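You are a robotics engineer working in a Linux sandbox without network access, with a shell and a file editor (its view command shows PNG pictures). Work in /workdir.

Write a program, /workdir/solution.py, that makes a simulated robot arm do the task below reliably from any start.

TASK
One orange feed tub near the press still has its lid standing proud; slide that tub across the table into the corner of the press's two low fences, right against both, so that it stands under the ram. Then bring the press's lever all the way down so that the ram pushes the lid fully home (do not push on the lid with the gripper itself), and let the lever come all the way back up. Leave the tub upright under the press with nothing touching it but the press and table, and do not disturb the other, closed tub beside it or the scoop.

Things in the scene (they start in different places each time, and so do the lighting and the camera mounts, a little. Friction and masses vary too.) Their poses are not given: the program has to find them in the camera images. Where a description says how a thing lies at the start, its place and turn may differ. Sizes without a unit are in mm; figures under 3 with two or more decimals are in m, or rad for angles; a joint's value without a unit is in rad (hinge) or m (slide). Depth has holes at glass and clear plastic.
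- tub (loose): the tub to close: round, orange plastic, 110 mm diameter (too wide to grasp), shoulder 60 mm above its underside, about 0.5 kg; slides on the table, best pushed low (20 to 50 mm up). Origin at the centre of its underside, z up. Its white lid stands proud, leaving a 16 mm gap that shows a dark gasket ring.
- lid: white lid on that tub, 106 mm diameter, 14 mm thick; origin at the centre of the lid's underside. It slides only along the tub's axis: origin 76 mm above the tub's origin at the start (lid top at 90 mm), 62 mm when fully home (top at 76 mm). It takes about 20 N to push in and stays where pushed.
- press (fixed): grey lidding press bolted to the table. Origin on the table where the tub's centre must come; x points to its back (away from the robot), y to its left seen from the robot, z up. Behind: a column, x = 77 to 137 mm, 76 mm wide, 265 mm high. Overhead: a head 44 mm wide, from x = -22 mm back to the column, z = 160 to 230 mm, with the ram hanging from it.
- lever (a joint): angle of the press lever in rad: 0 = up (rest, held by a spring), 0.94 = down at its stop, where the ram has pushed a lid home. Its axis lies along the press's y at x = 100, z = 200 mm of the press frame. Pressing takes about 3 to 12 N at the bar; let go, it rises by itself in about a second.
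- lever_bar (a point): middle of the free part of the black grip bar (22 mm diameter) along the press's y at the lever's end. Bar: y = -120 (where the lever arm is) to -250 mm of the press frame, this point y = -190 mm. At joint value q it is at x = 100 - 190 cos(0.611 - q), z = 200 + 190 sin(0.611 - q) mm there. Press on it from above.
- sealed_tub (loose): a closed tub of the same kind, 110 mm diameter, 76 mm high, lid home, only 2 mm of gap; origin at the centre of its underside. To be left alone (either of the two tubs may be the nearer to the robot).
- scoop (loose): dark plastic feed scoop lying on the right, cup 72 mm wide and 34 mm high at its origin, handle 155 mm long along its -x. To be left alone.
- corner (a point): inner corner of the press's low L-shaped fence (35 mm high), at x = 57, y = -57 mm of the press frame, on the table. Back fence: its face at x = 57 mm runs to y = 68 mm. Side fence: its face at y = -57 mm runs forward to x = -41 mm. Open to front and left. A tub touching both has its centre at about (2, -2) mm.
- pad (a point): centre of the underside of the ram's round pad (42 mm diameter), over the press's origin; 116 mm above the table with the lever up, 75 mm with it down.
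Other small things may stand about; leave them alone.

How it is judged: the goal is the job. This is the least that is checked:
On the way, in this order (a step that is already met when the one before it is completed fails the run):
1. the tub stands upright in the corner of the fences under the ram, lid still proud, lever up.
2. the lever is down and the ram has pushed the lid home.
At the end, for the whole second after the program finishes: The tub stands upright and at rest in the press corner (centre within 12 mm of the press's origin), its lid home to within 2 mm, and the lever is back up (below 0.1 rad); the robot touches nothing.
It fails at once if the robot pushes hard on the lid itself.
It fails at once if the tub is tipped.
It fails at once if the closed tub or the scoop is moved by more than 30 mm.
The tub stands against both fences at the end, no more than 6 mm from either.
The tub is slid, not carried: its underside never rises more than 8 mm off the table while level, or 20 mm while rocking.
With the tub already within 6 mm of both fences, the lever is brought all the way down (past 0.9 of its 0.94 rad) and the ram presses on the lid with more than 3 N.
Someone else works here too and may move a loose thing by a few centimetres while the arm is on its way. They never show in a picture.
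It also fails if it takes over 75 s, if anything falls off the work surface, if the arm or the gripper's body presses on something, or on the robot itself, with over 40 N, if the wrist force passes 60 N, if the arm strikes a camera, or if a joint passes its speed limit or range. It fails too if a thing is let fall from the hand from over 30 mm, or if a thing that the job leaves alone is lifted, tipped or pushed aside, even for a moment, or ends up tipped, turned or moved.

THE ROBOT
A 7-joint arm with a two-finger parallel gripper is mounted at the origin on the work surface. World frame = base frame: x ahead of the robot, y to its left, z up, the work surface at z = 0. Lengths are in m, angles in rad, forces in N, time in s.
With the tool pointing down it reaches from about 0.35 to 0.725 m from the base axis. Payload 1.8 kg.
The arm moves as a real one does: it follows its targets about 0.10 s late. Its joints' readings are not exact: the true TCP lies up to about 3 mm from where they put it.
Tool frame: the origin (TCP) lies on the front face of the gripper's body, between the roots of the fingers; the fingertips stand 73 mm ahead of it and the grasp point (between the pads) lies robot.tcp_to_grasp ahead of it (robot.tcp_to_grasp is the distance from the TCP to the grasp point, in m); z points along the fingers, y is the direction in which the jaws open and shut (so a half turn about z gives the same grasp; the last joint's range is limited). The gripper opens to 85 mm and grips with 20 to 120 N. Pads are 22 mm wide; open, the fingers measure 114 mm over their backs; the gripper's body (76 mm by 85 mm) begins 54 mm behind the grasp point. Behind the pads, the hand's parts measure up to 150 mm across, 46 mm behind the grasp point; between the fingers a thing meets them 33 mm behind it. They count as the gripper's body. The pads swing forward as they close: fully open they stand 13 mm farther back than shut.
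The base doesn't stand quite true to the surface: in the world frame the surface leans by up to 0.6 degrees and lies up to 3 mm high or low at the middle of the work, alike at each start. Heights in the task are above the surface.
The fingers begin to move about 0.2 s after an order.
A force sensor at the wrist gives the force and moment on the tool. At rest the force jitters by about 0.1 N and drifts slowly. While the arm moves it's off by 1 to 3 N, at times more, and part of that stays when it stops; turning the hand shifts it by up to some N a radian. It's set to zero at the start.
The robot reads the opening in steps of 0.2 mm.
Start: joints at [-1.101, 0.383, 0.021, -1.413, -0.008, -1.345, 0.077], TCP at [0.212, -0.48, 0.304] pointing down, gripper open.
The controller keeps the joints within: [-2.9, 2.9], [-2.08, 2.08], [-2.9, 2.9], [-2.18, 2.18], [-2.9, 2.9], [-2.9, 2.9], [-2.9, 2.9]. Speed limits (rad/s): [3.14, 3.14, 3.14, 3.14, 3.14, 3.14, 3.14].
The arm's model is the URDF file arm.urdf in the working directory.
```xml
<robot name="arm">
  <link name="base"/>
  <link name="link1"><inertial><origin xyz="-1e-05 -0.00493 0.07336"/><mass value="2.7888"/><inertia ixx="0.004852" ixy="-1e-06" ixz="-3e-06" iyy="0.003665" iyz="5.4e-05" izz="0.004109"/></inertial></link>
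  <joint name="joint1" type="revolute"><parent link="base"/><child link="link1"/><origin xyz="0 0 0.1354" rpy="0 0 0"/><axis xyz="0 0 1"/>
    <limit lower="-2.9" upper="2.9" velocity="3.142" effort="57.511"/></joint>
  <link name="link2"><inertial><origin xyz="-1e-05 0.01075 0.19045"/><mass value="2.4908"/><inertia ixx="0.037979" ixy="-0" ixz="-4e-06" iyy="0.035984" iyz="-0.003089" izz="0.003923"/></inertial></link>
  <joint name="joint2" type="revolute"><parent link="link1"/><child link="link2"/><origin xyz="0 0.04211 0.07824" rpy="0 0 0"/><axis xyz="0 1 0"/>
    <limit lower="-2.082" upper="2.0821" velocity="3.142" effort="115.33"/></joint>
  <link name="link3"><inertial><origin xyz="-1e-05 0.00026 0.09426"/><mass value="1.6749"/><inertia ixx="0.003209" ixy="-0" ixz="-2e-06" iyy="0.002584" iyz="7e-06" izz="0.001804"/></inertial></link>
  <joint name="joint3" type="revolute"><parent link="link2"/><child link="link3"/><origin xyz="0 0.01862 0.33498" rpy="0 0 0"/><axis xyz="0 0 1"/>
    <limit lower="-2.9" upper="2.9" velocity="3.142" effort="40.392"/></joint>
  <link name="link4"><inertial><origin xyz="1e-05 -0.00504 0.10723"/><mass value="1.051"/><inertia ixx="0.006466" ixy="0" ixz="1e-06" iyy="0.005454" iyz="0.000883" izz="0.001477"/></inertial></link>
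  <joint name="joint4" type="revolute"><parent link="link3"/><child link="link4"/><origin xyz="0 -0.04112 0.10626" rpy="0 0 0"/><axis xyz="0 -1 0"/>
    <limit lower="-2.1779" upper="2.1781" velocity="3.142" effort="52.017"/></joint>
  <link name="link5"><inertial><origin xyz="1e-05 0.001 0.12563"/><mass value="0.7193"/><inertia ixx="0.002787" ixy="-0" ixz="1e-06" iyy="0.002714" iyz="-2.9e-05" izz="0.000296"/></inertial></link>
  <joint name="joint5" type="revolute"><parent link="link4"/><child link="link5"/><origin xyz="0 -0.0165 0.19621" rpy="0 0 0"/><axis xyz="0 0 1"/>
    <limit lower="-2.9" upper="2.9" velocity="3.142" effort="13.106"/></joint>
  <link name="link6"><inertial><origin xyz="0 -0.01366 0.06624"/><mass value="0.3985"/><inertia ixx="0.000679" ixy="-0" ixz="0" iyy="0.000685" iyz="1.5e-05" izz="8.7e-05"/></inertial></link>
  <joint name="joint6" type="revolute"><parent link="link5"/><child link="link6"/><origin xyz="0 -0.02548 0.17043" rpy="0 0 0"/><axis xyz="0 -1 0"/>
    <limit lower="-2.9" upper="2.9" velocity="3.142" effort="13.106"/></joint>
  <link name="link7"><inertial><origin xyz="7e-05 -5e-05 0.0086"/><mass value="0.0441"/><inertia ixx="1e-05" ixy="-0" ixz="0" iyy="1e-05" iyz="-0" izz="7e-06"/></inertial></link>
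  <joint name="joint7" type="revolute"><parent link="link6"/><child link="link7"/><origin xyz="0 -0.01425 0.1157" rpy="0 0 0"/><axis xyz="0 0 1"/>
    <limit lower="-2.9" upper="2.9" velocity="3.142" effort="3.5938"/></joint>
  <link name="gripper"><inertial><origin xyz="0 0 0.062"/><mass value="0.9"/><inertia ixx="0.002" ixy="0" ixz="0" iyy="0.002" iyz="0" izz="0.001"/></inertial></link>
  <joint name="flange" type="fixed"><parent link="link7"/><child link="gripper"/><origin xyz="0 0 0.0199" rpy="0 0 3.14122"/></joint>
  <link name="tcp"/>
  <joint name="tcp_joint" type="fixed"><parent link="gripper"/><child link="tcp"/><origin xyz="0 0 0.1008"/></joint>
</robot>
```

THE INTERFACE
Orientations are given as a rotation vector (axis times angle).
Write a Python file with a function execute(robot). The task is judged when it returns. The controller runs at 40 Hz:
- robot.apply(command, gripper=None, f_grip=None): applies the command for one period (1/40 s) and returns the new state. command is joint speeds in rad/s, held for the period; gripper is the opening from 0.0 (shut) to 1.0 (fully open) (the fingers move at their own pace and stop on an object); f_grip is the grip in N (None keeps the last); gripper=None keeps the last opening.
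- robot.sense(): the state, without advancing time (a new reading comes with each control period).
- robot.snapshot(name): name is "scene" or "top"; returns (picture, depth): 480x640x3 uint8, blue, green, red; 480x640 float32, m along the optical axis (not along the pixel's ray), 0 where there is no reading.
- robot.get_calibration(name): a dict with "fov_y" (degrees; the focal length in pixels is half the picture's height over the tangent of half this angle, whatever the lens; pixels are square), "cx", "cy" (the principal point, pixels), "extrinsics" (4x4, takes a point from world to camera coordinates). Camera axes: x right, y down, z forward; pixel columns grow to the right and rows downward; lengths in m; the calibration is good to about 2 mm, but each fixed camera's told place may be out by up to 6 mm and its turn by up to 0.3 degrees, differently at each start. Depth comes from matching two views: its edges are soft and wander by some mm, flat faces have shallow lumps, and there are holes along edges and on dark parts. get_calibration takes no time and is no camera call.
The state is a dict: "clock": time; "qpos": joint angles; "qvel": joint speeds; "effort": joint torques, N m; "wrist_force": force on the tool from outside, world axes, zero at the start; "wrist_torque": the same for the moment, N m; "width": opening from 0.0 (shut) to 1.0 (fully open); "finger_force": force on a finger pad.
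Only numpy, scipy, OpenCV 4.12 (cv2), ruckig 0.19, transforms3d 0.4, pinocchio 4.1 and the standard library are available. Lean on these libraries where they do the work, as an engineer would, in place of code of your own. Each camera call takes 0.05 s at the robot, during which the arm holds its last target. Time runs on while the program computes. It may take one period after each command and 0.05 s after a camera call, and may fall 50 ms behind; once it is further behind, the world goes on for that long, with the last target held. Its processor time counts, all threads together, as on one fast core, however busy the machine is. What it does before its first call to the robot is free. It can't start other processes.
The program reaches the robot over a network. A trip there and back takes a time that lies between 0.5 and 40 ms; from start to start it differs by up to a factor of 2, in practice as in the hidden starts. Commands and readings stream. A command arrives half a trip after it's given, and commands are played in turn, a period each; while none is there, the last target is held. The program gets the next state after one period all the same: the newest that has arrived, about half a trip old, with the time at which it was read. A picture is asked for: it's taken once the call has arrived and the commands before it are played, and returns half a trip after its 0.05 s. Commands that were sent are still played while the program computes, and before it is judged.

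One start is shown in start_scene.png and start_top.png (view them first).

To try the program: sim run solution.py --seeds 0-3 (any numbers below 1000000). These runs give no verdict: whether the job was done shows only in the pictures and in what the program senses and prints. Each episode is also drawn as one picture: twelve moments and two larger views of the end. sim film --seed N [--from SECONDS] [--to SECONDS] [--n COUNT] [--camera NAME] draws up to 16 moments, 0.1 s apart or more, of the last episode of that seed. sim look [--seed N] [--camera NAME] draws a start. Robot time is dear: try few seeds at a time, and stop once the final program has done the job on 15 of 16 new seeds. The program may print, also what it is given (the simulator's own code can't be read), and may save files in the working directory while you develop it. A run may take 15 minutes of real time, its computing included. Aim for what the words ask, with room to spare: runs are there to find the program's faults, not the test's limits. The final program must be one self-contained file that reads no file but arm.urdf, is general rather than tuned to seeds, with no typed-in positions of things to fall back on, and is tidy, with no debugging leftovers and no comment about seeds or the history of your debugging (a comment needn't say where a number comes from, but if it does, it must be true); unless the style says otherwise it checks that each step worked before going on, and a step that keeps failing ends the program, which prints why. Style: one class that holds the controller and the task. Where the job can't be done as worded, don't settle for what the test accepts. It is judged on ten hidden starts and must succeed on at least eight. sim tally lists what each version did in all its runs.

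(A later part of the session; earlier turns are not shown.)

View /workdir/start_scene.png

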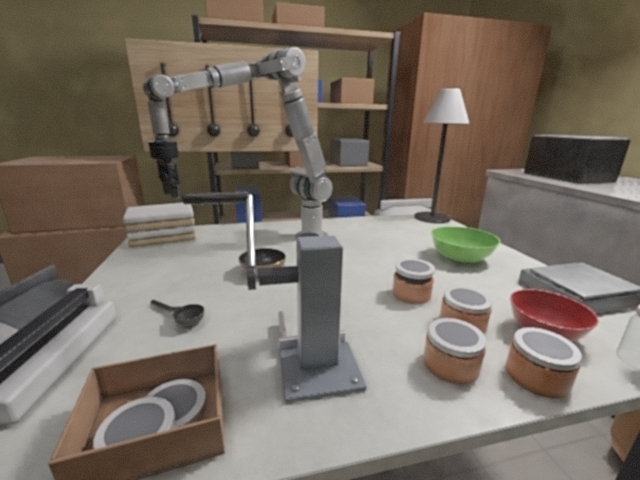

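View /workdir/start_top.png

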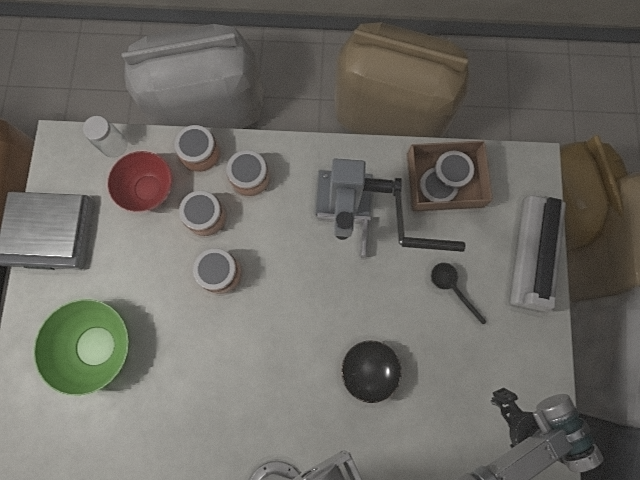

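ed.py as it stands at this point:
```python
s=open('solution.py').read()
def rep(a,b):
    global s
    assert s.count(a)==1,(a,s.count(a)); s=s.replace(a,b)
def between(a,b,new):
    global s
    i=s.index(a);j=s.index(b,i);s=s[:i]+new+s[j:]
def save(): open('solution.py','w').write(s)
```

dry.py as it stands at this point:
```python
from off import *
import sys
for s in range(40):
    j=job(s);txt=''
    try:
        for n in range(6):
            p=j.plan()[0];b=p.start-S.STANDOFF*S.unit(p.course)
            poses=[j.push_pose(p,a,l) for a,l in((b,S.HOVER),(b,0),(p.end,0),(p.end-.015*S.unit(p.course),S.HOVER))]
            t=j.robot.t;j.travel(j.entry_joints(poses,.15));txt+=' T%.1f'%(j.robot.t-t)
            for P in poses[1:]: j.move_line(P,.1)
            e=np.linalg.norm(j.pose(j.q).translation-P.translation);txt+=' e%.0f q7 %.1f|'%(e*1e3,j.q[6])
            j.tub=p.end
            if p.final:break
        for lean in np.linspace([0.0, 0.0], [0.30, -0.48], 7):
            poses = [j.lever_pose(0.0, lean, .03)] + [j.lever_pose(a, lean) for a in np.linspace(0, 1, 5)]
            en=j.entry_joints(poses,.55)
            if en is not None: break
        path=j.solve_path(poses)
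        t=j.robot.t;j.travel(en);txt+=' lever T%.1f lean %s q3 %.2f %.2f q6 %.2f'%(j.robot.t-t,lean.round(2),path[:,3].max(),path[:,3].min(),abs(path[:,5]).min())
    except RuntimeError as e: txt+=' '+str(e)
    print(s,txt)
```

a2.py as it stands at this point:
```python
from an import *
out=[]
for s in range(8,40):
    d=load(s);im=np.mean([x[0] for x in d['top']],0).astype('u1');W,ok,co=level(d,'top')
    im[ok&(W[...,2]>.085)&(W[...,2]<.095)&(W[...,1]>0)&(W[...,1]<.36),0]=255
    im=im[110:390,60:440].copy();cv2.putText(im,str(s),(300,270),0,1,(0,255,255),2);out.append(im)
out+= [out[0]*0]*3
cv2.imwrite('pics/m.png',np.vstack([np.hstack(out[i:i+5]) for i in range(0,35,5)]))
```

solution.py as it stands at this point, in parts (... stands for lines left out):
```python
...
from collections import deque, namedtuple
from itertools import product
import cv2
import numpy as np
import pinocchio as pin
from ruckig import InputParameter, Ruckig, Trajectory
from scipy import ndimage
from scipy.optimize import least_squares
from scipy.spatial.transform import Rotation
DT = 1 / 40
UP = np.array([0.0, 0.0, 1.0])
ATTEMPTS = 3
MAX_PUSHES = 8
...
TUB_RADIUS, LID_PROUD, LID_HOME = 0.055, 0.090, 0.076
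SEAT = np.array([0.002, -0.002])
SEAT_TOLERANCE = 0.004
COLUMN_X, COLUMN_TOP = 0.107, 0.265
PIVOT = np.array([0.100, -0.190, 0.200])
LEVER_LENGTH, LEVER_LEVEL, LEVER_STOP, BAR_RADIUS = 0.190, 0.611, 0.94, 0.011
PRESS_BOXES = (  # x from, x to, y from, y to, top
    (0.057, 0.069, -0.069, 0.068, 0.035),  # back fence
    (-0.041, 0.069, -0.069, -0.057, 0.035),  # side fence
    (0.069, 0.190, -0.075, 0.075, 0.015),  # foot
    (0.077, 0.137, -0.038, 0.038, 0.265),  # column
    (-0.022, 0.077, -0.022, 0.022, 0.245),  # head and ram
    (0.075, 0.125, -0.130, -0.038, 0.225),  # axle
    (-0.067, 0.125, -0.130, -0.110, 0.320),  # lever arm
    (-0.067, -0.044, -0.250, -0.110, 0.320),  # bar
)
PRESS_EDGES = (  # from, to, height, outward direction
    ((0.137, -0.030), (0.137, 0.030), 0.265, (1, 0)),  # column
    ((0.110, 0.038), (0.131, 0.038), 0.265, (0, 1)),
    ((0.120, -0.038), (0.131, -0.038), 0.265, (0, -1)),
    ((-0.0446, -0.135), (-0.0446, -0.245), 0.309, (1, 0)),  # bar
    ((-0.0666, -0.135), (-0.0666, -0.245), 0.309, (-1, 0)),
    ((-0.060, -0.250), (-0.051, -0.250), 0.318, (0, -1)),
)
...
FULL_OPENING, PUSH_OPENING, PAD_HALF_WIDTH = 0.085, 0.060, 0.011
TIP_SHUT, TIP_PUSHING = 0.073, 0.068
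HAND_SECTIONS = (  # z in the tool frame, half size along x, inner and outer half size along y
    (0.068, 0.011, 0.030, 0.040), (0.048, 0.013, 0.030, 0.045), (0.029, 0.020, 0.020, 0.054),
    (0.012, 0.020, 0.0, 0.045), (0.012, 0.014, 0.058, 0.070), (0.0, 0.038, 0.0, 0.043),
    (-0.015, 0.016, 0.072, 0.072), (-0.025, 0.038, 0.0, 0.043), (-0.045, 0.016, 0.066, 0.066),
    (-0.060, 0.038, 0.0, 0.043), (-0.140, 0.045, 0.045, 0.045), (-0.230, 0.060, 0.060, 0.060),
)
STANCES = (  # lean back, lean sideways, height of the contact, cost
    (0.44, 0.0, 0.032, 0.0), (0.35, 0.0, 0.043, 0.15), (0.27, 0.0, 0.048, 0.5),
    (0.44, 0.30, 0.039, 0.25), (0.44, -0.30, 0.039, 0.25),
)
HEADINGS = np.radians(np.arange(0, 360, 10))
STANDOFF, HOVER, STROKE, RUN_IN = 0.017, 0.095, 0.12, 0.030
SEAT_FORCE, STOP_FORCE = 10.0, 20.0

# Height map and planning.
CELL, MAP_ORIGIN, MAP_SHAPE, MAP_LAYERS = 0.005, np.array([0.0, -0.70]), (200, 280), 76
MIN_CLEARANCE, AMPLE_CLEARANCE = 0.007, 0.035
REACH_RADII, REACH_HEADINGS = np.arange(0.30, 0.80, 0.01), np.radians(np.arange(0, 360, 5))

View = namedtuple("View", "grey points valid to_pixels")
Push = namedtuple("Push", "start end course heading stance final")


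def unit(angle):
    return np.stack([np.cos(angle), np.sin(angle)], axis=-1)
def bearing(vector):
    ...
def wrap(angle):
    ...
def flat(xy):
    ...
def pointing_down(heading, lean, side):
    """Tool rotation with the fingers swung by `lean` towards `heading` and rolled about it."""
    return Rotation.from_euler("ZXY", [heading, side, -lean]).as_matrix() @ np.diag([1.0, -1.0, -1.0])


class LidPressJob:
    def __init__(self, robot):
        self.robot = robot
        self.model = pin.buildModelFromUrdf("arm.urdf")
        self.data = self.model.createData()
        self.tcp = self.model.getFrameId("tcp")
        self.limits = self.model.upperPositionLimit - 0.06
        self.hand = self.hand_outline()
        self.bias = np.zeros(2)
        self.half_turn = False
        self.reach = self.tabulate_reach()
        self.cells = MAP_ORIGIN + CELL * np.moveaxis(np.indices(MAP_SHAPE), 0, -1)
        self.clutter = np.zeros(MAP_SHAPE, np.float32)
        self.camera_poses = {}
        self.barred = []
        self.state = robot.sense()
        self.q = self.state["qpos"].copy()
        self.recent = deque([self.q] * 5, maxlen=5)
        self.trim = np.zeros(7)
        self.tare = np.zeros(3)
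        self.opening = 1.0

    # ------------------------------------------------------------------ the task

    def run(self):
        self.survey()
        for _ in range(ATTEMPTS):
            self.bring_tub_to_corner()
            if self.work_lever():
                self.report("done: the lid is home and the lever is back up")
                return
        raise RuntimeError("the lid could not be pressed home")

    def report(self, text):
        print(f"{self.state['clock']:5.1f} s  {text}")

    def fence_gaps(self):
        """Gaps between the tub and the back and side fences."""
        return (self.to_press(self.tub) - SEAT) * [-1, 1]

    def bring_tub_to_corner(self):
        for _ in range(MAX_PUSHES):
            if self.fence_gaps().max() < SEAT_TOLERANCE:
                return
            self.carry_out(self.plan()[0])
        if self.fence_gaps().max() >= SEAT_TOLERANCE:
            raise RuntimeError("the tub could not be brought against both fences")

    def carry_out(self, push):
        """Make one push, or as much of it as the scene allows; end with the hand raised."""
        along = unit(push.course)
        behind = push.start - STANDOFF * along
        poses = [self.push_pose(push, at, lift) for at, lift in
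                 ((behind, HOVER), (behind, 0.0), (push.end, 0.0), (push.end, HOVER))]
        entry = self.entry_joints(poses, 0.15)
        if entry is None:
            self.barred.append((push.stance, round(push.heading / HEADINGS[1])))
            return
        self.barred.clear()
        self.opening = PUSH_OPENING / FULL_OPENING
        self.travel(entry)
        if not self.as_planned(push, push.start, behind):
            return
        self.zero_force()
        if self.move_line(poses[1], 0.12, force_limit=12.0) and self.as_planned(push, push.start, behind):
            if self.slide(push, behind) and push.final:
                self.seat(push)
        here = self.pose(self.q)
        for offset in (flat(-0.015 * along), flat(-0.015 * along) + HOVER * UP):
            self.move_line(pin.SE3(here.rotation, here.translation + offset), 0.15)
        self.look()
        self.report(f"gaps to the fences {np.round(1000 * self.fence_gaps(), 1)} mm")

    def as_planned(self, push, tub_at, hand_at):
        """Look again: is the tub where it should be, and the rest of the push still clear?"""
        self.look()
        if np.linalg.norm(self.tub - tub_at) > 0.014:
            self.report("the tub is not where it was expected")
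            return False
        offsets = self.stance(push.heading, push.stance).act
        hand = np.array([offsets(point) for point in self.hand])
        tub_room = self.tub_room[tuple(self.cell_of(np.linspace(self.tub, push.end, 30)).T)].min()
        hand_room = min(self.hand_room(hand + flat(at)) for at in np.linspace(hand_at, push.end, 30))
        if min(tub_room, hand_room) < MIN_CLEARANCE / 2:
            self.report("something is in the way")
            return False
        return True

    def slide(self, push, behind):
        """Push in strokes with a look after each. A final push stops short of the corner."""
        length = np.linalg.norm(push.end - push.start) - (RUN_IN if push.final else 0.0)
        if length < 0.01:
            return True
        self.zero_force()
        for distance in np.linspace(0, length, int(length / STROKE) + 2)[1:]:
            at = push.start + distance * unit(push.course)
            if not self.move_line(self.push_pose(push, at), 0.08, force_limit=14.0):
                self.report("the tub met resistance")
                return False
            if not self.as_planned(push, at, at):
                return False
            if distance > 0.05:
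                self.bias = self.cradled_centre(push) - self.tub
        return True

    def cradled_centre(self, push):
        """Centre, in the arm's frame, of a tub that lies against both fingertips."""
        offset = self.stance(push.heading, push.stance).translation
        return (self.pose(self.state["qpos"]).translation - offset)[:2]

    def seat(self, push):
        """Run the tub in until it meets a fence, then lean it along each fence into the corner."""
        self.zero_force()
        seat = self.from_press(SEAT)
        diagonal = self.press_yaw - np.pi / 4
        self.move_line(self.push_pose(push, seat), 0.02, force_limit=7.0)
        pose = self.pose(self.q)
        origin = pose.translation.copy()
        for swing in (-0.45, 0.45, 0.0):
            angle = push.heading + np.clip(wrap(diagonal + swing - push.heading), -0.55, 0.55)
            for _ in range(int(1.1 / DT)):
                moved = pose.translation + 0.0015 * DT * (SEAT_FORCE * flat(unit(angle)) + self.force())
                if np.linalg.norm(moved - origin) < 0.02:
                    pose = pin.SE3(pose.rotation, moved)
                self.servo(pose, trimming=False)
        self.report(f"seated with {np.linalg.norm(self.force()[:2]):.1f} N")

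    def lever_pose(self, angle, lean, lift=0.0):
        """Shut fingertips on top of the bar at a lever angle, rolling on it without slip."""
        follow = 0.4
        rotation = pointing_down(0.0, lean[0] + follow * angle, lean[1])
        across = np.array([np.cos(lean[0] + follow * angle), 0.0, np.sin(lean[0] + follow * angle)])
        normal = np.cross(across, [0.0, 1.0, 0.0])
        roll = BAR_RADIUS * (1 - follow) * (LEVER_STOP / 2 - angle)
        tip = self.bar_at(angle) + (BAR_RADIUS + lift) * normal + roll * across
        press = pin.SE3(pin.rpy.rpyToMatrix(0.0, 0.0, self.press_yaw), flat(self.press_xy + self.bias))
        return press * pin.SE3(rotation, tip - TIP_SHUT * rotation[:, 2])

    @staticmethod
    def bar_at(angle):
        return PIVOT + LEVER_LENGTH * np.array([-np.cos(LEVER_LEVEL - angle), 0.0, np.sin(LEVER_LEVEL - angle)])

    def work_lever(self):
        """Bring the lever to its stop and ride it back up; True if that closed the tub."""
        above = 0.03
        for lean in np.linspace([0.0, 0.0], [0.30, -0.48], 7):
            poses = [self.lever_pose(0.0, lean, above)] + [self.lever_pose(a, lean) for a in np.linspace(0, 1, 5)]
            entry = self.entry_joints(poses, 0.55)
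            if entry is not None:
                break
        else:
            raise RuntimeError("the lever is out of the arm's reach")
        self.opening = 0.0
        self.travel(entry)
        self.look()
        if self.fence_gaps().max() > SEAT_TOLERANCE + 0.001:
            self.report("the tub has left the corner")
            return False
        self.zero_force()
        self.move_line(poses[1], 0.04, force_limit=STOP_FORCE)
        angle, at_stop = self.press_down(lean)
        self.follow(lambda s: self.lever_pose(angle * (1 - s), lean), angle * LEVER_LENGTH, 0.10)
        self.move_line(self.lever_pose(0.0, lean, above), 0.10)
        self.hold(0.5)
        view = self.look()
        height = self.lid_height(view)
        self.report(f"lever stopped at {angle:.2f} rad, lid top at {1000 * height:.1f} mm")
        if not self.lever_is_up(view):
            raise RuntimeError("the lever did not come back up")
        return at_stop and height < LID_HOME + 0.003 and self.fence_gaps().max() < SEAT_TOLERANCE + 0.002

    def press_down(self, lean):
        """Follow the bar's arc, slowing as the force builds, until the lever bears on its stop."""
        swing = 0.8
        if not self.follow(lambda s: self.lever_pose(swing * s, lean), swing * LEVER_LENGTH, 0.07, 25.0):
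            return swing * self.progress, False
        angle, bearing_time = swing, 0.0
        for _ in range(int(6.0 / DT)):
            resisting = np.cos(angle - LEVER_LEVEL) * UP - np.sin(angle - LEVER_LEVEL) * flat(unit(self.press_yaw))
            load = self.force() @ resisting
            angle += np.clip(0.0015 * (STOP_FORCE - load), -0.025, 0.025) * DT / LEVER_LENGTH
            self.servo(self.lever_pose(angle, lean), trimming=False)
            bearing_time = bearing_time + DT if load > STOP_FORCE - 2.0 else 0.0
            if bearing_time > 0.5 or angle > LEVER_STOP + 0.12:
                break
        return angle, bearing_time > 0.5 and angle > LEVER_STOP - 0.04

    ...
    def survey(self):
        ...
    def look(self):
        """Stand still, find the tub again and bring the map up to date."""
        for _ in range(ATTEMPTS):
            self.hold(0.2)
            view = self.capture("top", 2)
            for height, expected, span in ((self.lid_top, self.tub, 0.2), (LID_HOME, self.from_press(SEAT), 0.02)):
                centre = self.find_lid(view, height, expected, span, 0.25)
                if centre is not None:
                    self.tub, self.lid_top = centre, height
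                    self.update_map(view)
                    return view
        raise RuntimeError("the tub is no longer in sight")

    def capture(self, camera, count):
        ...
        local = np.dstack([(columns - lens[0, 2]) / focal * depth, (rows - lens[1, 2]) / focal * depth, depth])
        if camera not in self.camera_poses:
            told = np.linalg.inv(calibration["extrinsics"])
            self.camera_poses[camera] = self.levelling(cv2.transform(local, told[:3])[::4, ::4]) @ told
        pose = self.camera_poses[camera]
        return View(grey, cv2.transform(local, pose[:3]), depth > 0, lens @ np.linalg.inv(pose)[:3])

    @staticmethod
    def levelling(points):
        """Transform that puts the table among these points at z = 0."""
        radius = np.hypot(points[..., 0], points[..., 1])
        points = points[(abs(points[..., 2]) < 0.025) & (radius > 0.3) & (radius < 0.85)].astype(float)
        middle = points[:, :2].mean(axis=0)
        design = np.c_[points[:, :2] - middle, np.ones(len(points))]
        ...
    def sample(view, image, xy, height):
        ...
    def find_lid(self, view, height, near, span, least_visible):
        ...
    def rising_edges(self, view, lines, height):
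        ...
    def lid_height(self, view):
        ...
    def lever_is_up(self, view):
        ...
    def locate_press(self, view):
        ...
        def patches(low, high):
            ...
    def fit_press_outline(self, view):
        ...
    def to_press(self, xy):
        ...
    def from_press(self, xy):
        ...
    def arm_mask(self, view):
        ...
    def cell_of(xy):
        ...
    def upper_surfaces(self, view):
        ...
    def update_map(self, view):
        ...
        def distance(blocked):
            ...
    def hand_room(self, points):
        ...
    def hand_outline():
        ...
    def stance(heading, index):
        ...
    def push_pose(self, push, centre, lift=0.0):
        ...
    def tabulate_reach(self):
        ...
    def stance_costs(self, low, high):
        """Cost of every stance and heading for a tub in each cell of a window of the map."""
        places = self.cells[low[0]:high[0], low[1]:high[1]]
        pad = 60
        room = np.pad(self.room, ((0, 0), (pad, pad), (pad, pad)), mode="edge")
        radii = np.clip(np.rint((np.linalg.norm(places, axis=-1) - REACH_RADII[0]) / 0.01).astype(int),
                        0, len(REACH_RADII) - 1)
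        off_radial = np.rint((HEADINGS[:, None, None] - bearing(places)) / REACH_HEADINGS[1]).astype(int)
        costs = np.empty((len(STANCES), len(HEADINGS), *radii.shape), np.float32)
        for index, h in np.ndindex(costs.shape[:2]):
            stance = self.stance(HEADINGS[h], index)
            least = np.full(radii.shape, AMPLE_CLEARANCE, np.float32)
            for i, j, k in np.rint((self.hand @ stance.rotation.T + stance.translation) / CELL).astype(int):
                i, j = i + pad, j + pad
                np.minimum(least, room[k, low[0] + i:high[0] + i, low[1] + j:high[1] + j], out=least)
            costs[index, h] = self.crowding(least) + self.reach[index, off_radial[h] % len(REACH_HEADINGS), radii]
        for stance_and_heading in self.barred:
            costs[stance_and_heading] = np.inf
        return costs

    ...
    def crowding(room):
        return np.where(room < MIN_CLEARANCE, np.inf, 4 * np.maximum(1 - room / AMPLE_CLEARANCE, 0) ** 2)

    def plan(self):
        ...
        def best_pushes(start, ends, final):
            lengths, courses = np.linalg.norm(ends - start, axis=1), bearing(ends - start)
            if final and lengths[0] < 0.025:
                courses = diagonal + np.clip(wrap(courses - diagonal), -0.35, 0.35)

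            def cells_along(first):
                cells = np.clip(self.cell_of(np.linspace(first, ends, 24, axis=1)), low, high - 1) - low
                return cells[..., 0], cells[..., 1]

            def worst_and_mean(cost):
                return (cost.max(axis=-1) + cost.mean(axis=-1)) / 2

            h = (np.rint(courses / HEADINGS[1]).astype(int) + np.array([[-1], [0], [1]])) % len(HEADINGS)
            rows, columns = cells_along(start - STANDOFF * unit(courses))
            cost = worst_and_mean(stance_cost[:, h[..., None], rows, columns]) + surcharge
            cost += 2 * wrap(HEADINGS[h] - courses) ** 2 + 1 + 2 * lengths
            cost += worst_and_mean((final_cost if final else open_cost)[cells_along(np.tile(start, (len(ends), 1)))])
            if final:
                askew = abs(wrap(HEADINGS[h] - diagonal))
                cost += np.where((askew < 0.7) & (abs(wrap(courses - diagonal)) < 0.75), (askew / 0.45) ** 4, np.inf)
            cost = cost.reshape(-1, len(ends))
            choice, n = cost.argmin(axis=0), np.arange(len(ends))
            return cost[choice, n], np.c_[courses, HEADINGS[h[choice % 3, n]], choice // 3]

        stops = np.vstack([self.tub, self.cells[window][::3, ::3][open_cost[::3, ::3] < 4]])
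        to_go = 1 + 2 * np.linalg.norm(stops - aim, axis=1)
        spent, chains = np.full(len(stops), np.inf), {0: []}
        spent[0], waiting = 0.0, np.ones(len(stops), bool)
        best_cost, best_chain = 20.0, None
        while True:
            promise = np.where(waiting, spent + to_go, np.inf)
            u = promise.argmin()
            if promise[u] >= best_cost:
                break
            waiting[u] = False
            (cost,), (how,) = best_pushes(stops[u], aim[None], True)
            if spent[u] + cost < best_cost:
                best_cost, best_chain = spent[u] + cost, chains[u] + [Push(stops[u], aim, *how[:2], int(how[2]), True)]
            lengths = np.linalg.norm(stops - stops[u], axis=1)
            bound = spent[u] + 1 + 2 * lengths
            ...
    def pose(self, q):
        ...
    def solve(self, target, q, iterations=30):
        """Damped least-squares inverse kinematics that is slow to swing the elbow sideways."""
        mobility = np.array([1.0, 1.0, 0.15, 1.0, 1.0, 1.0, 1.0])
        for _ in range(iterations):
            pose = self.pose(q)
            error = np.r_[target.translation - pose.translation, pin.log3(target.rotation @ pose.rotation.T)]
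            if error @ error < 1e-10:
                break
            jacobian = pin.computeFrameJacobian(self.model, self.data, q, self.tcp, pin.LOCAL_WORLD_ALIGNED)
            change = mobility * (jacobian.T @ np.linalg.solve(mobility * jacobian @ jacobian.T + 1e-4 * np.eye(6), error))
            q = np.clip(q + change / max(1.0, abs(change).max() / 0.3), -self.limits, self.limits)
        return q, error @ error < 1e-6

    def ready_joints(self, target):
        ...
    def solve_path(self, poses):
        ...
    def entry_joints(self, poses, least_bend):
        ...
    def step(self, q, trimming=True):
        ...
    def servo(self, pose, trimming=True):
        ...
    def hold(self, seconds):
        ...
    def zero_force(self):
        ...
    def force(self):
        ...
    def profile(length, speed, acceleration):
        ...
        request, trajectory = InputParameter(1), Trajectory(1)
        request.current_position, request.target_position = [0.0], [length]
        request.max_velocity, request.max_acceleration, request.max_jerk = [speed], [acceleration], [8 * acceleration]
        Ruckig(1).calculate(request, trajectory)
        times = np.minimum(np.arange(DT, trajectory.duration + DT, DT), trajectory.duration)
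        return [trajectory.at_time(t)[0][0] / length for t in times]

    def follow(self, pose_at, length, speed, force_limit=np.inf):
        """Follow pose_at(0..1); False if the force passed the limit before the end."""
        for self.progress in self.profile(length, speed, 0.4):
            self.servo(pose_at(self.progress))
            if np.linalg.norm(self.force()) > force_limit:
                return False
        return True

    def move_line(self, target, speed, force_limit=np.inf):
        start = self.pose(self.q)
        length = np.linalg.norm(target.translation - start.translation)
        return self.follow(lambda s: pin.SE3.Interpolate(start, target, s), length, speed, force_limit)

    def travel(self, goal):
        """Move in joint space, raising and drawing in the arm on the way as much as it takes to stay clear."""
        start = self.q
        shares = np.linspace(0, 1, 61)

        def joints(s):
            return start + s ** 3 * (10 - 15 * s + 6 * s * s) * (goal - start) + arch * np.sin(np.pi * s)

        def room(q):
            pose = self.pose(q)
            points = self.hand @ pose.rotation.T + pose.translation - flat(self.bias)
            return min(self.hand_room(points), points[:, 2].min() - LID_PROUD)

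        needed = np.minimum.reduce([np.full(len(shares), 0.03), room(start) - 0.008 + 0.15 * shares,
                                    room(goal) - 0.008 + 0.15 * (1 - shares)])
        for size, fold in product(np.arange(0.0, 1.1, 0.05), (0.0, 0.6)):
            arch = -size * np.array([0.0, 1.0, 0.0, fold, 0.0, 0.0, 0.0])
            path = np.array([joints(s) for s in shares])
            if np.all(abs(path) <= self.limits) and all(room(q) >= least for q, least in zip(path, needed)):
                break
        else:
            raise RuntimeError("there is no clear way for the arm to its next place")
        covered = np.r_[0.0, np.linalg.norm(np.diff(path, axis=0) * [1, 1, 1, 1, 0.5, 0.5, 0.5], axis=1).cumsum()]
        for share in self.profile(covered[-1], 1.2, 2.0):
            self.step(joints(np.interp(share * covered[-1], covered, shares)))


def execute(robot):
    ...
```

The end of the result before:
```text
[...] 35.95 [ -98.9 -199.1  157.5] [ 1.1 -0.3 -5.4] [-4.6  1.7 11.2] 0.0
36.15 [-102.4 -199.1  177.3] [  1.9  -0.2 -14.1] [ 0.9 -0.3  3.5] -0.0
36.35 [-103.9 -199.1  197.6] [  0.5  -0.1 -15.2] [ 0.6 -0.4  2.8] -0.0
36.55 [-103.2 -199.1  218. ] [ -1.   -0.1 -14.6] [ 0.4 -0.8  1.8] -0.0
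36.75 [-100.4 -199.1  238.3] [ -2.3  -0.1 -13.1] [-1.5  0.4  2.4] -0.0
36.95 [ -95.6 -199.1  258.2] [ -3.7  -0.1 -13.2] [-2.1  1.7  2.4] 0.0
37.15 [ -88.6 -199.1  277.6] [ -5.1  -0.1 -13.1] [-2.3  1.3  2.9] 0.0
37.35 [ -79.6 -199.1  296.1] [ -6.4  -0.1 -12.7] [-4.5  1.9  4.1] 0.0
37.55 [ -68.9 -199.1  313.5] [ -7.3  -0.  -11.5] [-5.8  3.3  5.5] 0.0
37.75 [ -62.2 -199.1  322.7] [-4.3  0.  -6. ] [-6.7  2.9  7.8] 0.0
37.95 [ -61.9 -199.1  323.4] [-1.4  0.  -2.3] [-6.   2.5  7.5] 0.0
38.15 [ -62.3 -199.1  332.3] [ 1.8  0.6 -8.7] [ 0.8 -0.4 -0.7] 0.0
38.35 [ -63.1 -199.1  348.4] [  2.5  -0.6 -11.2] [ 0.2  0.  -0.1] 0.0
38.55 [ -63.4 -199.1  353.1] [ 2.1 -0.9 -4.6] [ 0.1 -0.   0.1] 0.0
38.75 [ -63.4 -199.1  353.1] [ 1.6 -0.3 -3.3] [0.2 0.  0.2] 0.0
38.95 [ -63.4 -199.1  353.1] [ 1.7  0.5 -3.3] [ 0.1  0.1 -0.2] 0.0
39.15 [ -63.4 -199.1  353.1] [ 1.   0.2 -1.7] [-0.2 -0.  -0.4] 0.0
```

```bash
cd /workdir; python3 - <<'E'
from ed import *
between("        if not self.as_planned(push, push.start, behind):","        self.look()\n        self.report(f\"gaps",'''        if not self.as_planned(push, push.start, behind, 0.005):
            return
        self.zero_force()
        if self.move_line(poses[1], 0.12, force_limit=12.0) and self.as_planned(push, push.start, behind, 0.008):
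            if self.slide(push, behind) and push.final:
                self.seat(push)
            # The arm gives under load: unwind it to where it really is before backing off.
            actual = self.pose(self.state["qpos"]).translation
            for back in (0.0, STANDOFF):
                self.move_line(pin.SE3(poses[1].rotation, actual - flat(back * unit(push.heading))), 0.06, trimming=False)
            self.hold(0.1)
        here = self.pose(self.q)
        self.move_line(pin.SE3(here.rotation, np.r_[here.translation[:2], poses[0].translation[2]]), 0.15)
''')
rep("def as_planned(self, push, tub_at, hand_at):","def as_planned(self, push, tub_at, hand_at, tolerance):")
rep("tub_at) > 0.014:","tub_at) > tolerance:")
rep("self.as_planned(push, at, at):","self.as_planned(push, at, at, 0.020):")
rep("if self.slide(push, behind) and","if self.slide(push) and")
rep("def slide(self, push, behind):","def slide(self, push):")
rep("""        offsets = self.stance(push.heading, push.stance).act
        hand = np.array([offsets(point) for point in self.hand])
""","""        hand = self.hand_at(self.stance(push.heading, push.stance))
""")
rep("(self.hand @ stance.rotation.T + stance.translation) / CELL","self.hand_at(stance) / CELL")
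rep("""            pose = self.pose(q)
            points = self.hand @ pose.rotation.T + pose.translation - flat(self.bias)
""","""            points = self.hand_at(self.pose(q)) - flat(self.bias)
""")
rep("    @staticmethod\n    def stance(","    def hand_at(self, pose):\n        return self.hand @ pose.rotation.T + pose.translation\n\n    @staticmethod\n    def stance(")
rep("tub_at, hand_at, tolerance","tub_at, hand_from, tolerance");rep("np.linspace(hand_at, push.end","np.linspace(hand_from, push.end")
rep("if not self.move_line(self.push_pose(push, at), 0.08, force_limit=14.0):","if not self.stroke(self.push_pose(push, at), 0.08, 15.0):")
rep("self.move_line(self.push_pose(push, seat), 0.02, force_limit=7.0)","self.stroke(self.push_pose(push, seat), 0.025, 6.0)")
rep("    def cradled_centre(",'''    def stroke(self, target, speed, force_limit):
        """A straight push that yields up and down, as the fingertips stick to the tub's wall."""
        start, rise = self.pose(self.q), 0.0

        def pose_at(share):
            nonlocal rise
            rise = np.clip(rise + 0.0005 * DT * self.force()[2], -0.004, 0.004)
            pose = pin.SE3.Interpolate(start, target, share)
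            return pin.SE3(pose.rotation, pose.translation + rise * UP)

        return self.follow(pose_at, np.linalg.norm(target.translation - start.translation), speed, force_limit) == 1

    def cradled_centre(''')
between("    def follow(self","    def travel(",'''    def follow(self, pose_at, length, speed, force_limit=np.inf, trimming=True):
        """Follow pose_at(0..1) until the force passes the limit; returns the share of the way covered."""
        for share in self.profile(length, speed, 0.4):
            self.servo(pose_at(share), trimming)
            if np.linalg.norm(self.force()) > force_limit:
                return share
        return 1

    def move_line(self, target, speed, force_limit=np.inf, trimming=True):
        start = self.pose(self.q)
        length = np.linalg.norm(target.translation - start.translation)
        return self.follow(lambda s: pin.SE3.Interpolate(start, target, s), length, speed, force_limit, trimming) == 1

''')
rep("""        if not self.follow(lambda s: self.lever_pose(swing * s, lean), swing * LEVER_LENGTH, 0.07, 25.0):
            return swing * self.progress, False
""","""        share = self.follow(lambda s: self.lever_pose(swing * s, lean), swing * LEVER_LENGTH, 0.07, 28.0)
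        if share < 1:
            return swing * share, False
""")
between("        needed = np.minimum.reduce","        for size, fold",'''        widening = 0.1 * np.linalg.norm(goal[:4] - start[:4]) * shares
        needed = np.minimum(np.minimum(room(start) + widening, room(goal) + widening[::-1]) - 0.008, 0.03)
''')
save()
E
sed -i 's/ F {np.round(self.force(),1)}.)$/ F {np.round(self.force(),1)}'"'"')/' tail.txt
cat solution.py tail.txt > dbg.py; python3 dry.py | grep -v lever; sim run dbg.py --seeds 5,2,6
```

```text
seed 5: ran (30.92 s, 1.12 s of it while the program computed)
  peaks (forces smoothed over 0.04 s; joint_speed as a share of its limit): {'wrist_N': 21.98, 'joint_speed': 0.38}
  printed:
      0.0 s  plan c-66 h-58 s0 L194
      3.3 s     look tub(press) [-82.3 178.9] bias [-0.5 -0.4] F [ 0.1 -1.1  0.7]
      5.1 s     look tub(press) [-82.3 178.9] bias [-0.5 -0.4] F [0.1 0.3 0.2]
      7.2 s     look tub(press) [-51.2 105.8] bias [-0.5 -0.4] F [-0.8  1.8 -1.7]
      9.0 s     look tub(press) [-15.5  28.1] bias [ 2.3 -2. ] F [-1.1  1.1 -1.6]
     14.2 s  seated with 9.4 N
     16.7 s     look tub(press) [ 3.1 -2.4] bias [ 3.5 -2.2] F [ 1.3 -0.4  1. ]
     16.7 s  gaps to the fences [-1.1 -0.4] mm
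     19.6 s     look tub(press) [ 3.  -2.4] bias [ 3.5 -2.2] F [1.1 0.  1. ]
     25.8 s     bottom (np.float64(0.9613813673285523), np.True_) lean [0. 0.] tip [ -87.8 -191.2  149. ] F [-9.6  4.6 17.5]
     29.4 s     look tub(press) [ 3.1 -2.6] bias [ 3.5 -2.2] F [-0.5  0.1 -0.3]
     29.4 s  lever stopped at 0.96 rad, lid top at 75.7 mm
     29.4 s  done: the lid is home and the lever is back up
    KEY 0.620_-0.056
seed 2: ran (49.86 s, 3.3 s of it while the program computed)
  peaks (forces smoothed over 0.04 s; joint_speed as a share of its limit): {'wrist_N': 21.62, 'joint_speed': 0.51}; upsets: ['tub was moved 19 mm at 3.3 s']
  printed:
      0.0 s  plan c-86 h-74 s2 L199 | c-105 h-104 s0 L162 | c-54 h-54 s0 L56
      3.7 s     look tub(press) [ 12.2 394.1] bias [-5.6  2.6] F [-0.7 -0.3  0.3]
      3.7 s  the tub is not where it was expected
      3.7 s  plan c-74 h-74 s2 L116 | c-109 h-104 s3 L248 | c-54 h-54 s0 L56
      5.1 s     look tub(press) [ 12.2 394.2] bias [-5.6  2.6] F [-1.  -0.  -0.9]
      6.9 s     look tub(press) [ 12.1 394.5] bias [-5.6  2.6] F [ 0.4 -0.4  0.3]
      9.3 s     look tub(press) [ 43.2 287.9] bias [-5.6  2.6] F [-0.7  4.2  1.8]
     11.8 s     look tub(press) [ 43.1 287.5] bias [-4.6 -3.2] F [ 0.1 -0.1 -0.2]
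     11.8 s  gaps to the fences [-41.1 289.5] mm
     11.8 s  plan c-108 h-94 s3 L253 | c-54 h-54 s0 L56
     13.4 s     look tub(press) [ 43.1 287.4] bias [-4.6 -3.2] F [ 0.2 -0.4 -1. ]
     15.1 s     look tub(press) [ 43.1 287.4] bias [-4.6 -3.2] F [-0.3  0.3 -0. ]
     17.2 s     look tub(press) [ 18.9 204.2] bias [-4.6 -3.2] F [ 1.5  2.4 -1.5]
     19.0 s     look tub(press) [ -8.5 128.3] bias [-4.6 -2.2] F [ 1.7  2.5 -1.5]
     20.8 s     look tub(press) [-35.3  47.5] bias [-4.5 -2.9] F [ 1.   2.4 -1.5]
     23.2 s     look tub(press) [-35.4  47.5] bias [-4.1 -2.9] F [ 0.2  0.1 -0.1]
     23.2 s  gaps to the fences [37.4 49.5] mm
     23.2 s  plan c-54 h-54 s0 L56
     24.9 s     look tub(press) [-35.4  47.6] bias [-4.1 -2.9] F [-0.   0.2 -0.1]
     26.6 s     look tub(press) [-35.4  47.6] bias [-4.1 -2.9] F [-0.2 -0.2  0.1]
     28.0 s     look tub(press) [-20.9  24.8] bias [-4.1 -2.9] F [-0.9  2.4 -2.3]
     33.2 s  seated with 9.5 N
     35.6 s     look tub(press) [ 3.2 -2.1] bias [-4.1 -2.9] F [ 1.1 -1.6  2.1]
     35.6 s  gaps to the fences [-1.2 -0.1] mm
     38.6 s     look tub(press) [ 3.3 -2.3] bias [-4.1 -2.9] F [ 1.3 -1.5  2.4]
     44.7 s     bottom (np.float64(0.9602639969836206), np.True_) lean [0. 0.] tip [ -87.4 -190.6  149.5] F [-8.6  5.8 17.9]
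     48.3 s     look tub(press) [ 2.8 -2. ] bias [-4.1 -2.9] F [0.2 0.  0. ]
     48.3 s  lever stopped at 0.96 rad, lid top at 77.0 mm
     48.3 s  done: the lid is home and the lever is back up
    KEY 0.610_-0.141
seed 6: ran (63.62 s, 4.14 s of it while the program computed)
  peaks (forces smoothed over 0.04 s; joint_speed as a share of its limit): {'wrist_N': 22.76, 'joint_speed': 0.49}
  printed:
      0.0 s  plan c-134 h-121 s2 L133 | c-74 h-71 s0 L204 | c36 h49 s0 L75 | c-12 h-21 s2 L102
      3.7 s     look tub(press) [-126.9  270.8] bias [2.1 0.1] F [-0.5 -1.2  0.1]
      5.4 s     look tub(press) [-126.9  270.8] bias [2.1 0.1] F [-0.3 -0.   0.4]
      7.3 s     look tub(press) [-171.2  222.2] bias [2.1 0.1] F [ 0.6  1.5 -1.5]
      8.9 s     look tub(press) [-217.9  175.3] bias [ 1.9 -1.7] F [2.6 2.9 2.8]
     11.3 s     look tub(press) [-218.1  175.2] bias [ 0.9 -1.7] F [ 0.3  0.  -0.1]
     11.3 s  gaps to the fences [220.1 177.2] mm
     11.3 s  plan c-74 h-71 s0 L204 | c36 h49 s0 L75 | c-12 h-21 s2 L102
     13.6 s     look tub(press) [-218.1  175.2] bias [ 0.9 -1.7] F [ 0.3 -0.1 -0.2]
     15.3 s     look tub(press) [-218.1  175.2] bias [ 0.9 -1.7] F [-0.2  0.3  0. ]
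     17.6 s     look tub(press) [-192.2   78.6] bias [ 0.9 -1.7] F [-1.1  3.7  2.1]
     19.6 s     look tub(press) [-162.9  -20.6] bias [ 3.  -2.4] F [-2.5  2.1  2.2]
     22.1 s     look tub(press) [-162.1  -20.6] bias [ 3.8 -2.2] F [-0.   0.  -0.2]
     22.1 s  gaps to the fences [164.1 -18.6] mm
     22.1 s  plan c29 h39 s1 L69 | c-6 h-21 s2 L100
     24.3 s     look tub(press) [-162.1  -20.6] bias [ 3.8 -2.2] F [ 0.   1.1 -0.7]
     26.0 s     look tub(press) [-162.1  -20.6] bias [ 3.8 -2.2] F [0.1 0.3 0.1]
     27.9 s     look tub(press) [-101.8    9. ] bias [ 3.8 -2.2] F [-2.5 -1.4  1. ]
     30.3 s     look tub(press) [-101.     9.5] bias [3.5 1.1] F [-0.   0.1  0.1]
     30.3 s  gaps to the fences [103.   11.5] mm
     30.3 s  plan c-2 h9 s3 L74 | c-11 h-21 s3 L25
     31.7 s     look tub(press) [-101.     9.6] bias [3.5 1.1] F [-0.3  0.3 -0.2]
     33.5 s     look tub(press) [-100.9    9.6] bias [3.5 1.1] F [0.  0.2 0.3]
     35.5 s     look tub(press) [-26.5  10.3] bias [3.5 1.1] F [-1.8  0.2 -1. ]
     38.0 s     look tub(press) [-26.2  10. ] bias [ 3.6 -0.1] F [-0.1 -0.1 -0.1]
     38.0 s  gaps to the fences [28.2 12. ] mm
     38.0 s  plan c-18 h-21 s3 L26
     39.7 s     look tub(press) [-26.1  10.1] bias [ 3.6 -0.1] F [-0.1 -0.7 -0.5]
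     41.5 s     look tub(press) [-26.2  10. ] bias [ 3.6 -0.1] F [-0.2 -0.1  0.2]
     47.1 s  seated with 9.2 N
     49.6 s     look tub(press) [ 2.5 -1.8] bias [ 3.6 -0.1] F [-0.1  0.1 -0.5]
     49.6 s  gaps to the fences [-0.5  0.2] mm
     52.3 s     look tub(press) [ 2.3 -1.9] bias [ 3.6 -0.1] F [-0.2  0.1 -0.1]
     58.5 s     bottom (np.float64(0.9575799002103486), np.True_) lean [ 0.05 -0.08] tip [ -87.8 -190.5  149.4] F [-11.5   5.7  16.9]
     62.1 s     look tub(press) [ 2.3 -1.8] bias [ 3.6 -0.1] F [-0.3 -0.1 -0.3]
     62.1 s  lever stopped at 0.96 rad, lid top at 78.0 mm
     62.1 s  done: the lid is home and the lever is back up
    KEY 0.642_-0.057
seed 2 drawn, picture: /workdir/pics/film_46_2.png
seed 5 drawn, picture: /workdir/pics/film_46_5.png
seed 6 drawn, picture: /workdir/pics/film_46_6.png
3 run
```

```bash
cd /workdir; cat > df.py <<'E'
import pickle,sys,numpy as np,cv2
o=[]
for k in sys.argv[1:]:
    log,views,xy,yaw=pickle.load(open(f'logs/{k}.pkl','rb'))
    a,b=views[0][1],views[-1][1]
    im=np.dstack([b,b,a])[100:440,20:540].copy();im=np.clip(im*1.4,0,255).astype('u1');cv2.putText(im,k,(5,20),0,.6,(0,255,255),2);o.append(im)
while len(o)%3:o.append(o[0]*0)
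cv2.imwrite('pics/m.png',np.vstack([np.hstack(o[i:i+3]) for i in range(0,len(o),3)]))
E
python3 df.py 0.620_-0.056 0.610_-0.141 0.642_-0.057 0.655_-0.049; sim film --seed 2 --from 5.5 --to 9.5 --n 8 --camera scene
```

View /workdir/pics/m.png

```text
picture: /workdir/pics/part_0_2.png
```

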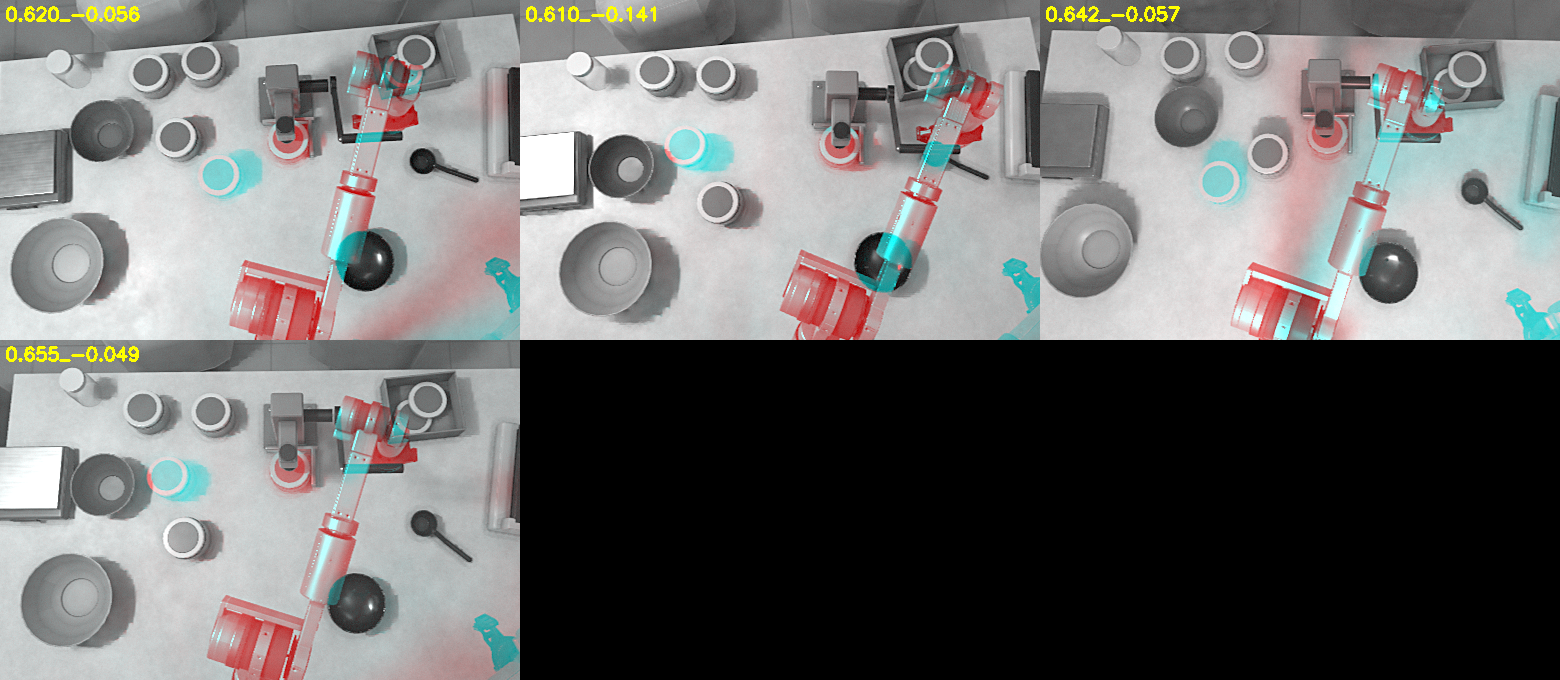

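```bash
cd /workdir; cat > tq.py <<'E'
import pickle,sys,numpy as np,pinocchio as pin
m=pin.buildModelFromUrdf('arm.urdf');d=m.createData();f=m.getFrameId('tcp')
np.set_printoptions(precision=1,suppress=True)
for k in sys.argv[1:]:
    log,views,xy,yaw=pickle.load(open(f'logs/{k}.pkl','rb'))
    L=[l for l in log if l[5]<.02];F=np.array([l[3]-l[4] for l in L]);i=np.linalg.norm(F,axis=1).argmax()
    # stop load minus the load just before the stop, same pose
    j=i-1
    while np.linalg.norm(F[j])>np.linalg.norm(F[i])-9: j-=1
    dF=np.mean([L[n][3] for n in range(i-6,i-2)],0)-np.mean([L[n][3] for n in range(j-6,j-2)],0)
    dT=np.mean([L[n][6] for n in range(i-6,i-2)],0)-np.mean([L[n][6] for n in range(j-6,j-2)],0)
    pin.framesForwardKinematics(m,d,L[i][2]);R=d.oMf[f].rotation
    if R[0,0]<0:R=R*[-1,-1,1]
    a,t=R.T@dF,R.T@dT
    print(k,a,[np.array([(z*a[0]-t[1])/a[2],(t[0]+z*a[1])/a[2]])*1e3 for z in(.073,.1738)])
E
python3 tq.py 0.620_-0.056 0.610_-0.141 0.642_-0.057 0.655_-0.049
python3 - <<'E'
from ed import *
between("            # The arm gives under load","    def as_planned",'''            # The arm gives under load: back off from where it really is, not from its target.
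            actual = self.pose(self.state["qpos"]).translation
            for back in (0.0, STANDOFF) if push.final else (STANDOFF,):
                self.move_line(pin.SE3(poses[1].rotation, actual - flat(back * unit(push.heading))), 0.08, trimming=False)
            self.hold(0.05)
        here = self.pose(self.q)
        self.move_line(pin.SE3(here.rotation, np.r_[here.translation[:2], poses[0].translation[2]]), 0.2)
        if push.final or not completed:
            self.look()
        self.report(f"gaps to the fences {np.round(1000 * self.fence_gaps(), 1)} mm")

''')
rep("""        if self.move_line(poses[1], 0.12, force_limit=12.0) and self.as_planned(push, push.start, behind, 0.008):
            if self.slide(push) and push.final:
""","""        completed = False
        if self.move_line(poses[1], 0.12, force_limit=12.0) and self.as_planned(push, push.start, behind, 0.008):
            completed = self.slide(push)
            if completed and push.final:
""")
rep("self.profile(length, speed, 0.4)","self.profile(length, speed, 0.6)")
rep("self.stroke(self.push_pose(push, at), 0.08, 15.0)","self.stroke(self.push_pose(push, at), 0.09, 15.0)")
rep("range(int(1.1 / DT))","range(int(1.0 / DT))")
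rep("swing = 0.8\n","swing = 0.85\n")
rep("swing * LEVER_LENGTH, 0.07, 28.0","swing * LEVER_LENGTH, 0.08, 28.0")
rep("angle * LEVER_LENGTH, 0.10)","angle * LEVER_LENGTH, 0.12)")
rep("""        self.hold(0.5)
        view = self.look()
        height = self.lid_height(view)
""","""        self.hold(0.2)
        view = self.look()
        height = self.lid_height(view)
""")
rep("if not self.lever_is_up(view):","if not (self.lever_is_up(view) or self.lever_is_up(self.capture(\"scene\", 1))):")
rep("height < LID_HOME + 0.003","height < LID_HOME + 0.0035")
rep("4 * np.maximum(1 - room / AMPLE_CLEARANCE, 0) ** 2","8 * np.maximum(1 - room / AMPLE_CLEARANCE, 0) ** 3")
rep("return (cost.max(axis=-1) + cost.mean(axis=-1)) / 2","return 0.7 * cost.max(axis=-1) + 0.3 * cost.mean(axis=-1)")
rep("** 2 + 1 + 2 * lengths","** 2 + PUSH_COST + TRAVEL_COST * lengths")
rep("to_go = 1 + 2 * np","to_go = PUSH_COST + TRAVEL_COST * np")
rep("spent[u] + 1 + 2 * lengths","spent[u] + PUSH_COST + TRAVEL_COST * lengths")
rep("MIN_CLEARANCE, AMPLE_CLEARANCE = 0.007, 0.035\n","MIN_CLEARANCE, AMPLE_CLEARANCE = 0.007, 0.035\nPUSH_COST, TRAVEL_COST = 1.5, 3.0  # for each push, and for each metre pushed\n")
rep("best_cost, best_chain = 20.0, None","best_cost, best_chain = np.inf, None")
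rep("[open_cost[::3, ::3] < 4]","[np.isfinite(open_cost[::3, ::3])]")
save()
E
python3 off.py | sed 's/ q3 [0-9.]* q6 [0-9.]*//g'
```

```text
0.620_-0.056 [ -2.   -3.3 -11.6] [array([-16.2, -35.6]), array([ 1.5, -6.8])]
0.610_-0.141 [ -2.1  -3.4 -11.7] [array([-15.5, -37.9]), array([ 2.8, -8.3])]
0.642_-0.057 [ -2.   -3.1 -12. ] [array([-14. , -29.7]), array([ 3., -4.])]
0.655_-0.049 [ -1.7  -2.8 -12.1] [array([-16.2, -30.8]), array([-2.4, -7.5])]
0 0.2 0.2 [ 0.625 -0.072] -6 [-4. -1.]  | c-84 h-84 s2 L328 room 22/20 | c-62 h-54 s0 L21 room 26/181
1 0.2 0.4 [0.598 0.017] 8 [ 3. -6.]  | c105 h102 s2 L50 room 9/29 | c141 h132 s2 L87 room 26/33 | c-132 h-118 s2 L270 room 23/19 | c-68 h-58 s4 L208 room 27/39 | c26 h22 s3 L108 room 22/30 | c-16 h-18 s2 L46 room 15/30
2 0.2 0.6 [ 0.61  -0.141] -6 [-6.  3.]  | c-21 h-14 s1 L41 room 14/40 | c-70 h-64 s1 L62 room 19/30 | c-108 h-94 s3 L295 room 31/30 | c-54 h-54 s0 L56 room 26/170
3 0.2 0.1 [ 0.594 -0.103] 7 [-0.  2.]  | c-105 h-117 s1 L286 room 25/38 | c-56 h-57 s0 L49 room 22/174
4 0.2 0.1 [ 0.653 -0.03 ] 0 [-2. -2.]  | c-84 h-70 s1 L257 room 21/57
5 0.2 0.1 [ 0.62  -0.056] -2 [-0. -1.]  | c-66 h-58 s0 L194 room 26/47
6 0.2 0.6 [ 0.641 -0.057] 1 [ 2. -0.]  | c-134 h-121 s2 L133 room 14/26 | c-74 h-71 s0 L204 room 33/42 | c36 h49 s0 L75 room 35/29 | c-12 h-21 s2 L101 room 15/26
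7 0.2 0.1 [ 0.643 -0.085] -13 [-3.  3.]  | c-90 h-77 s3 L281 room 19/41 | c-33 h-37 s0 L45 room 25/208
8 0.2 0.1 [ 0.605 -0.047] 2 [ 0. -0.]  | c-79 h-72 s3 L190 room 25/30
9 0.2 0.1 [ 0.622 -0.118] 4 [0. 0.]  | c-94 h-84 s0 L260 room 30/30 | c-56 h-54 s0 L121 room 29/182
10 0.2 0.3 [ 0.621 -0.096] -9 [-0. -0.]  | c-67 h-61 s1 L123 room 23/29 | c-92 h-91 s1 L244 room 27/38 | c-45 h-41 s0 L41 room 28/164
11 0.2 0.2 [ 0.605 -0.082] -11 [-0.  0.]  | c-95 h-109 s2 L107 room 21/35 | c-43 h-39 s0 L302 room 28/98
12 0.2 0.4 [0.597 0.032] -6 [-0. -0.]  | c-95 h-94 s1 L144 room 19/13 | c-84 h-84 s4 L36 room 15/22
13 0.2 0.3 [ 0.655 -0.049] 0 [-0.  0.]  | c-40 h-30 s1 L40 room 10/35 | c-94 h-80 s2 L270 room 21/45 | c-65 h-60 s0 L22 room 26/138
14 0.1 0.1 [ 0.653 -0.059] 6 [-0. -0.]  | c-68 h-56 s0 L248 room 22/29
15 0.2 0.1 [ 0.635 -0.015] -11 [ 0. -0.]  | c-39 h-39 s0 L183 room 25/40
16 0.2 0.2 [ 0.631 -0.15 ] 5 [-0. -0.]  | c-119 h-115 s1 L149 room 30/31 | c-66 h-55 s0 L277 room 25/47
17 0.2 0.1 [ 0.629 -0.061] 3 [-0.  0.]  | c-55 h-53 s0 L284 room 25/85
18 0.1 0.2 [ 0.642 -0.007] -6 [-0.  0.]  | c-101 h-94 s1 L106 room 23/19 | c-28 h-34 s2 L199 room 16/22
19 0.1 0.1 [0.617 0.011] -4 [-0.  0.]  | c-86 h-86 s0 L115 room 32/40 | c-47 h-46 s0 L183 room 28/43
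20 0.1 0.1 [ 0.617 -0.099] -4 [ 0. -0.]  | c-60 h-56 s0 L321 room 27/69
21 0.1 0.1 [ 0.668 -0.054] -8 [-0.  0.]  | c-57 h-52 s0 L319 room 22/54
22 0.2 0.2 [ 0.601 -0.101] 8 [ 0. -0.]  | c-93 h-88 s0 L323 room 31/39 | c-47 h-48 s0 L30 room 28/179
23 0.2 0.3 [ 0.658 -0.039] -5 [0. 0.]  | c-64 h-55 s2 L78 room 23/47 | c-108 h-95 s3 L195 room 35/44 | c-45 h-45 s0 L48 room 25/128
24 0.2 0.3 [ 0.637 -0.039] 5 [ 0. -0.]  | c-92 h-85 s1 L41 room 32/70 | c-120 h-105 s3 L181 room 35/73 | c-57 h-45 s0 L48 room 25/106
25 0.2 0.3 [ 0.614 -0.143] 3 [ 0. -0.]  | c-106 h-93 s2 L327 room 30/29 | c-54 h-53 s0 L26 room 29/162
26 0.2 0.1 [ 0.598 -0.074] 3 [0. 0.]  | c-70 h-63 s0 L306 room 26/27
27 0.2 0.1 [ 0.662 -0.098] -6 [-0.  0.]  | c-77 h-64 s2 L310 room 15/42
28 0.1 0.2 [ 0.645 -0.067] -11 [-0. -0.]  | c-45 h-39 s1 L80 room 33/35 | c-83 h-69 s2 L306 room 16/26
29 0.2 0.1 [ 0.605 -0.011] 11 [-0. -0.]  | c-60 h-61 s0 L229 room 27/50
30 0.2 0.1 [ 0.614 -0.1  ] 0 [ 0. -0.]  | c-80 h-70 s3 L296 room 29/21
31 0.2 0.1 [ 0.608 -0.069] 3 [ 0. -0.]  | c-67 h-53 s0 L275 room 25/82
32 0.2 0.1 [ 0.588 -0.017] 2 [0. 0.]  | c-100 h-92 s0 L106 room 34/35 | c-54 h-52 s0 L179 room 29/50
33 0.2 0.3 [ 0.615 -0.09 ] -11 [0. 0.]  | c-38 h-29 s1 L117 room 27/31 | c-102 h-89 s3 L228 room 27/60 | c-64 h-59 s0 L54 room 26/127
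34 0.2 0.1 [ 0.633 -0.021] 0 [-0. -0.]  | c-71 h-60 s0 L256 room 27/32
35 0.2 0.1 [ 0.608 -0.056] 5 [-0.  0.]  | c-87 h-75 s0 L218 room 27/36 | c-58 h-55 s0 L43 room 27/162
36 0.2 0.2 [ 0.648 -0.043] 6 [0. 0.]  | c-97 h-96 s0 L214 room 25/40 | c-61 h-56 s0 L27 room 22/115
37 0.2 0.1 [ 0.639 -0.091] -4 [0. 0.]  | c-96 h-96 s0 L99 room 33/35 | c-58 h-56 s0 L275 room 27/38
38 0.2 0.1 [ 0.642 -0.149] -1 [-0. -0.]  | c-70 h-59 s0 L291 room 27/58
39 0.2 0.1 [ 0.617 -0.035] 2 [-0. -0.]  | c-65 h-52 s0 L236 room 25/55
```

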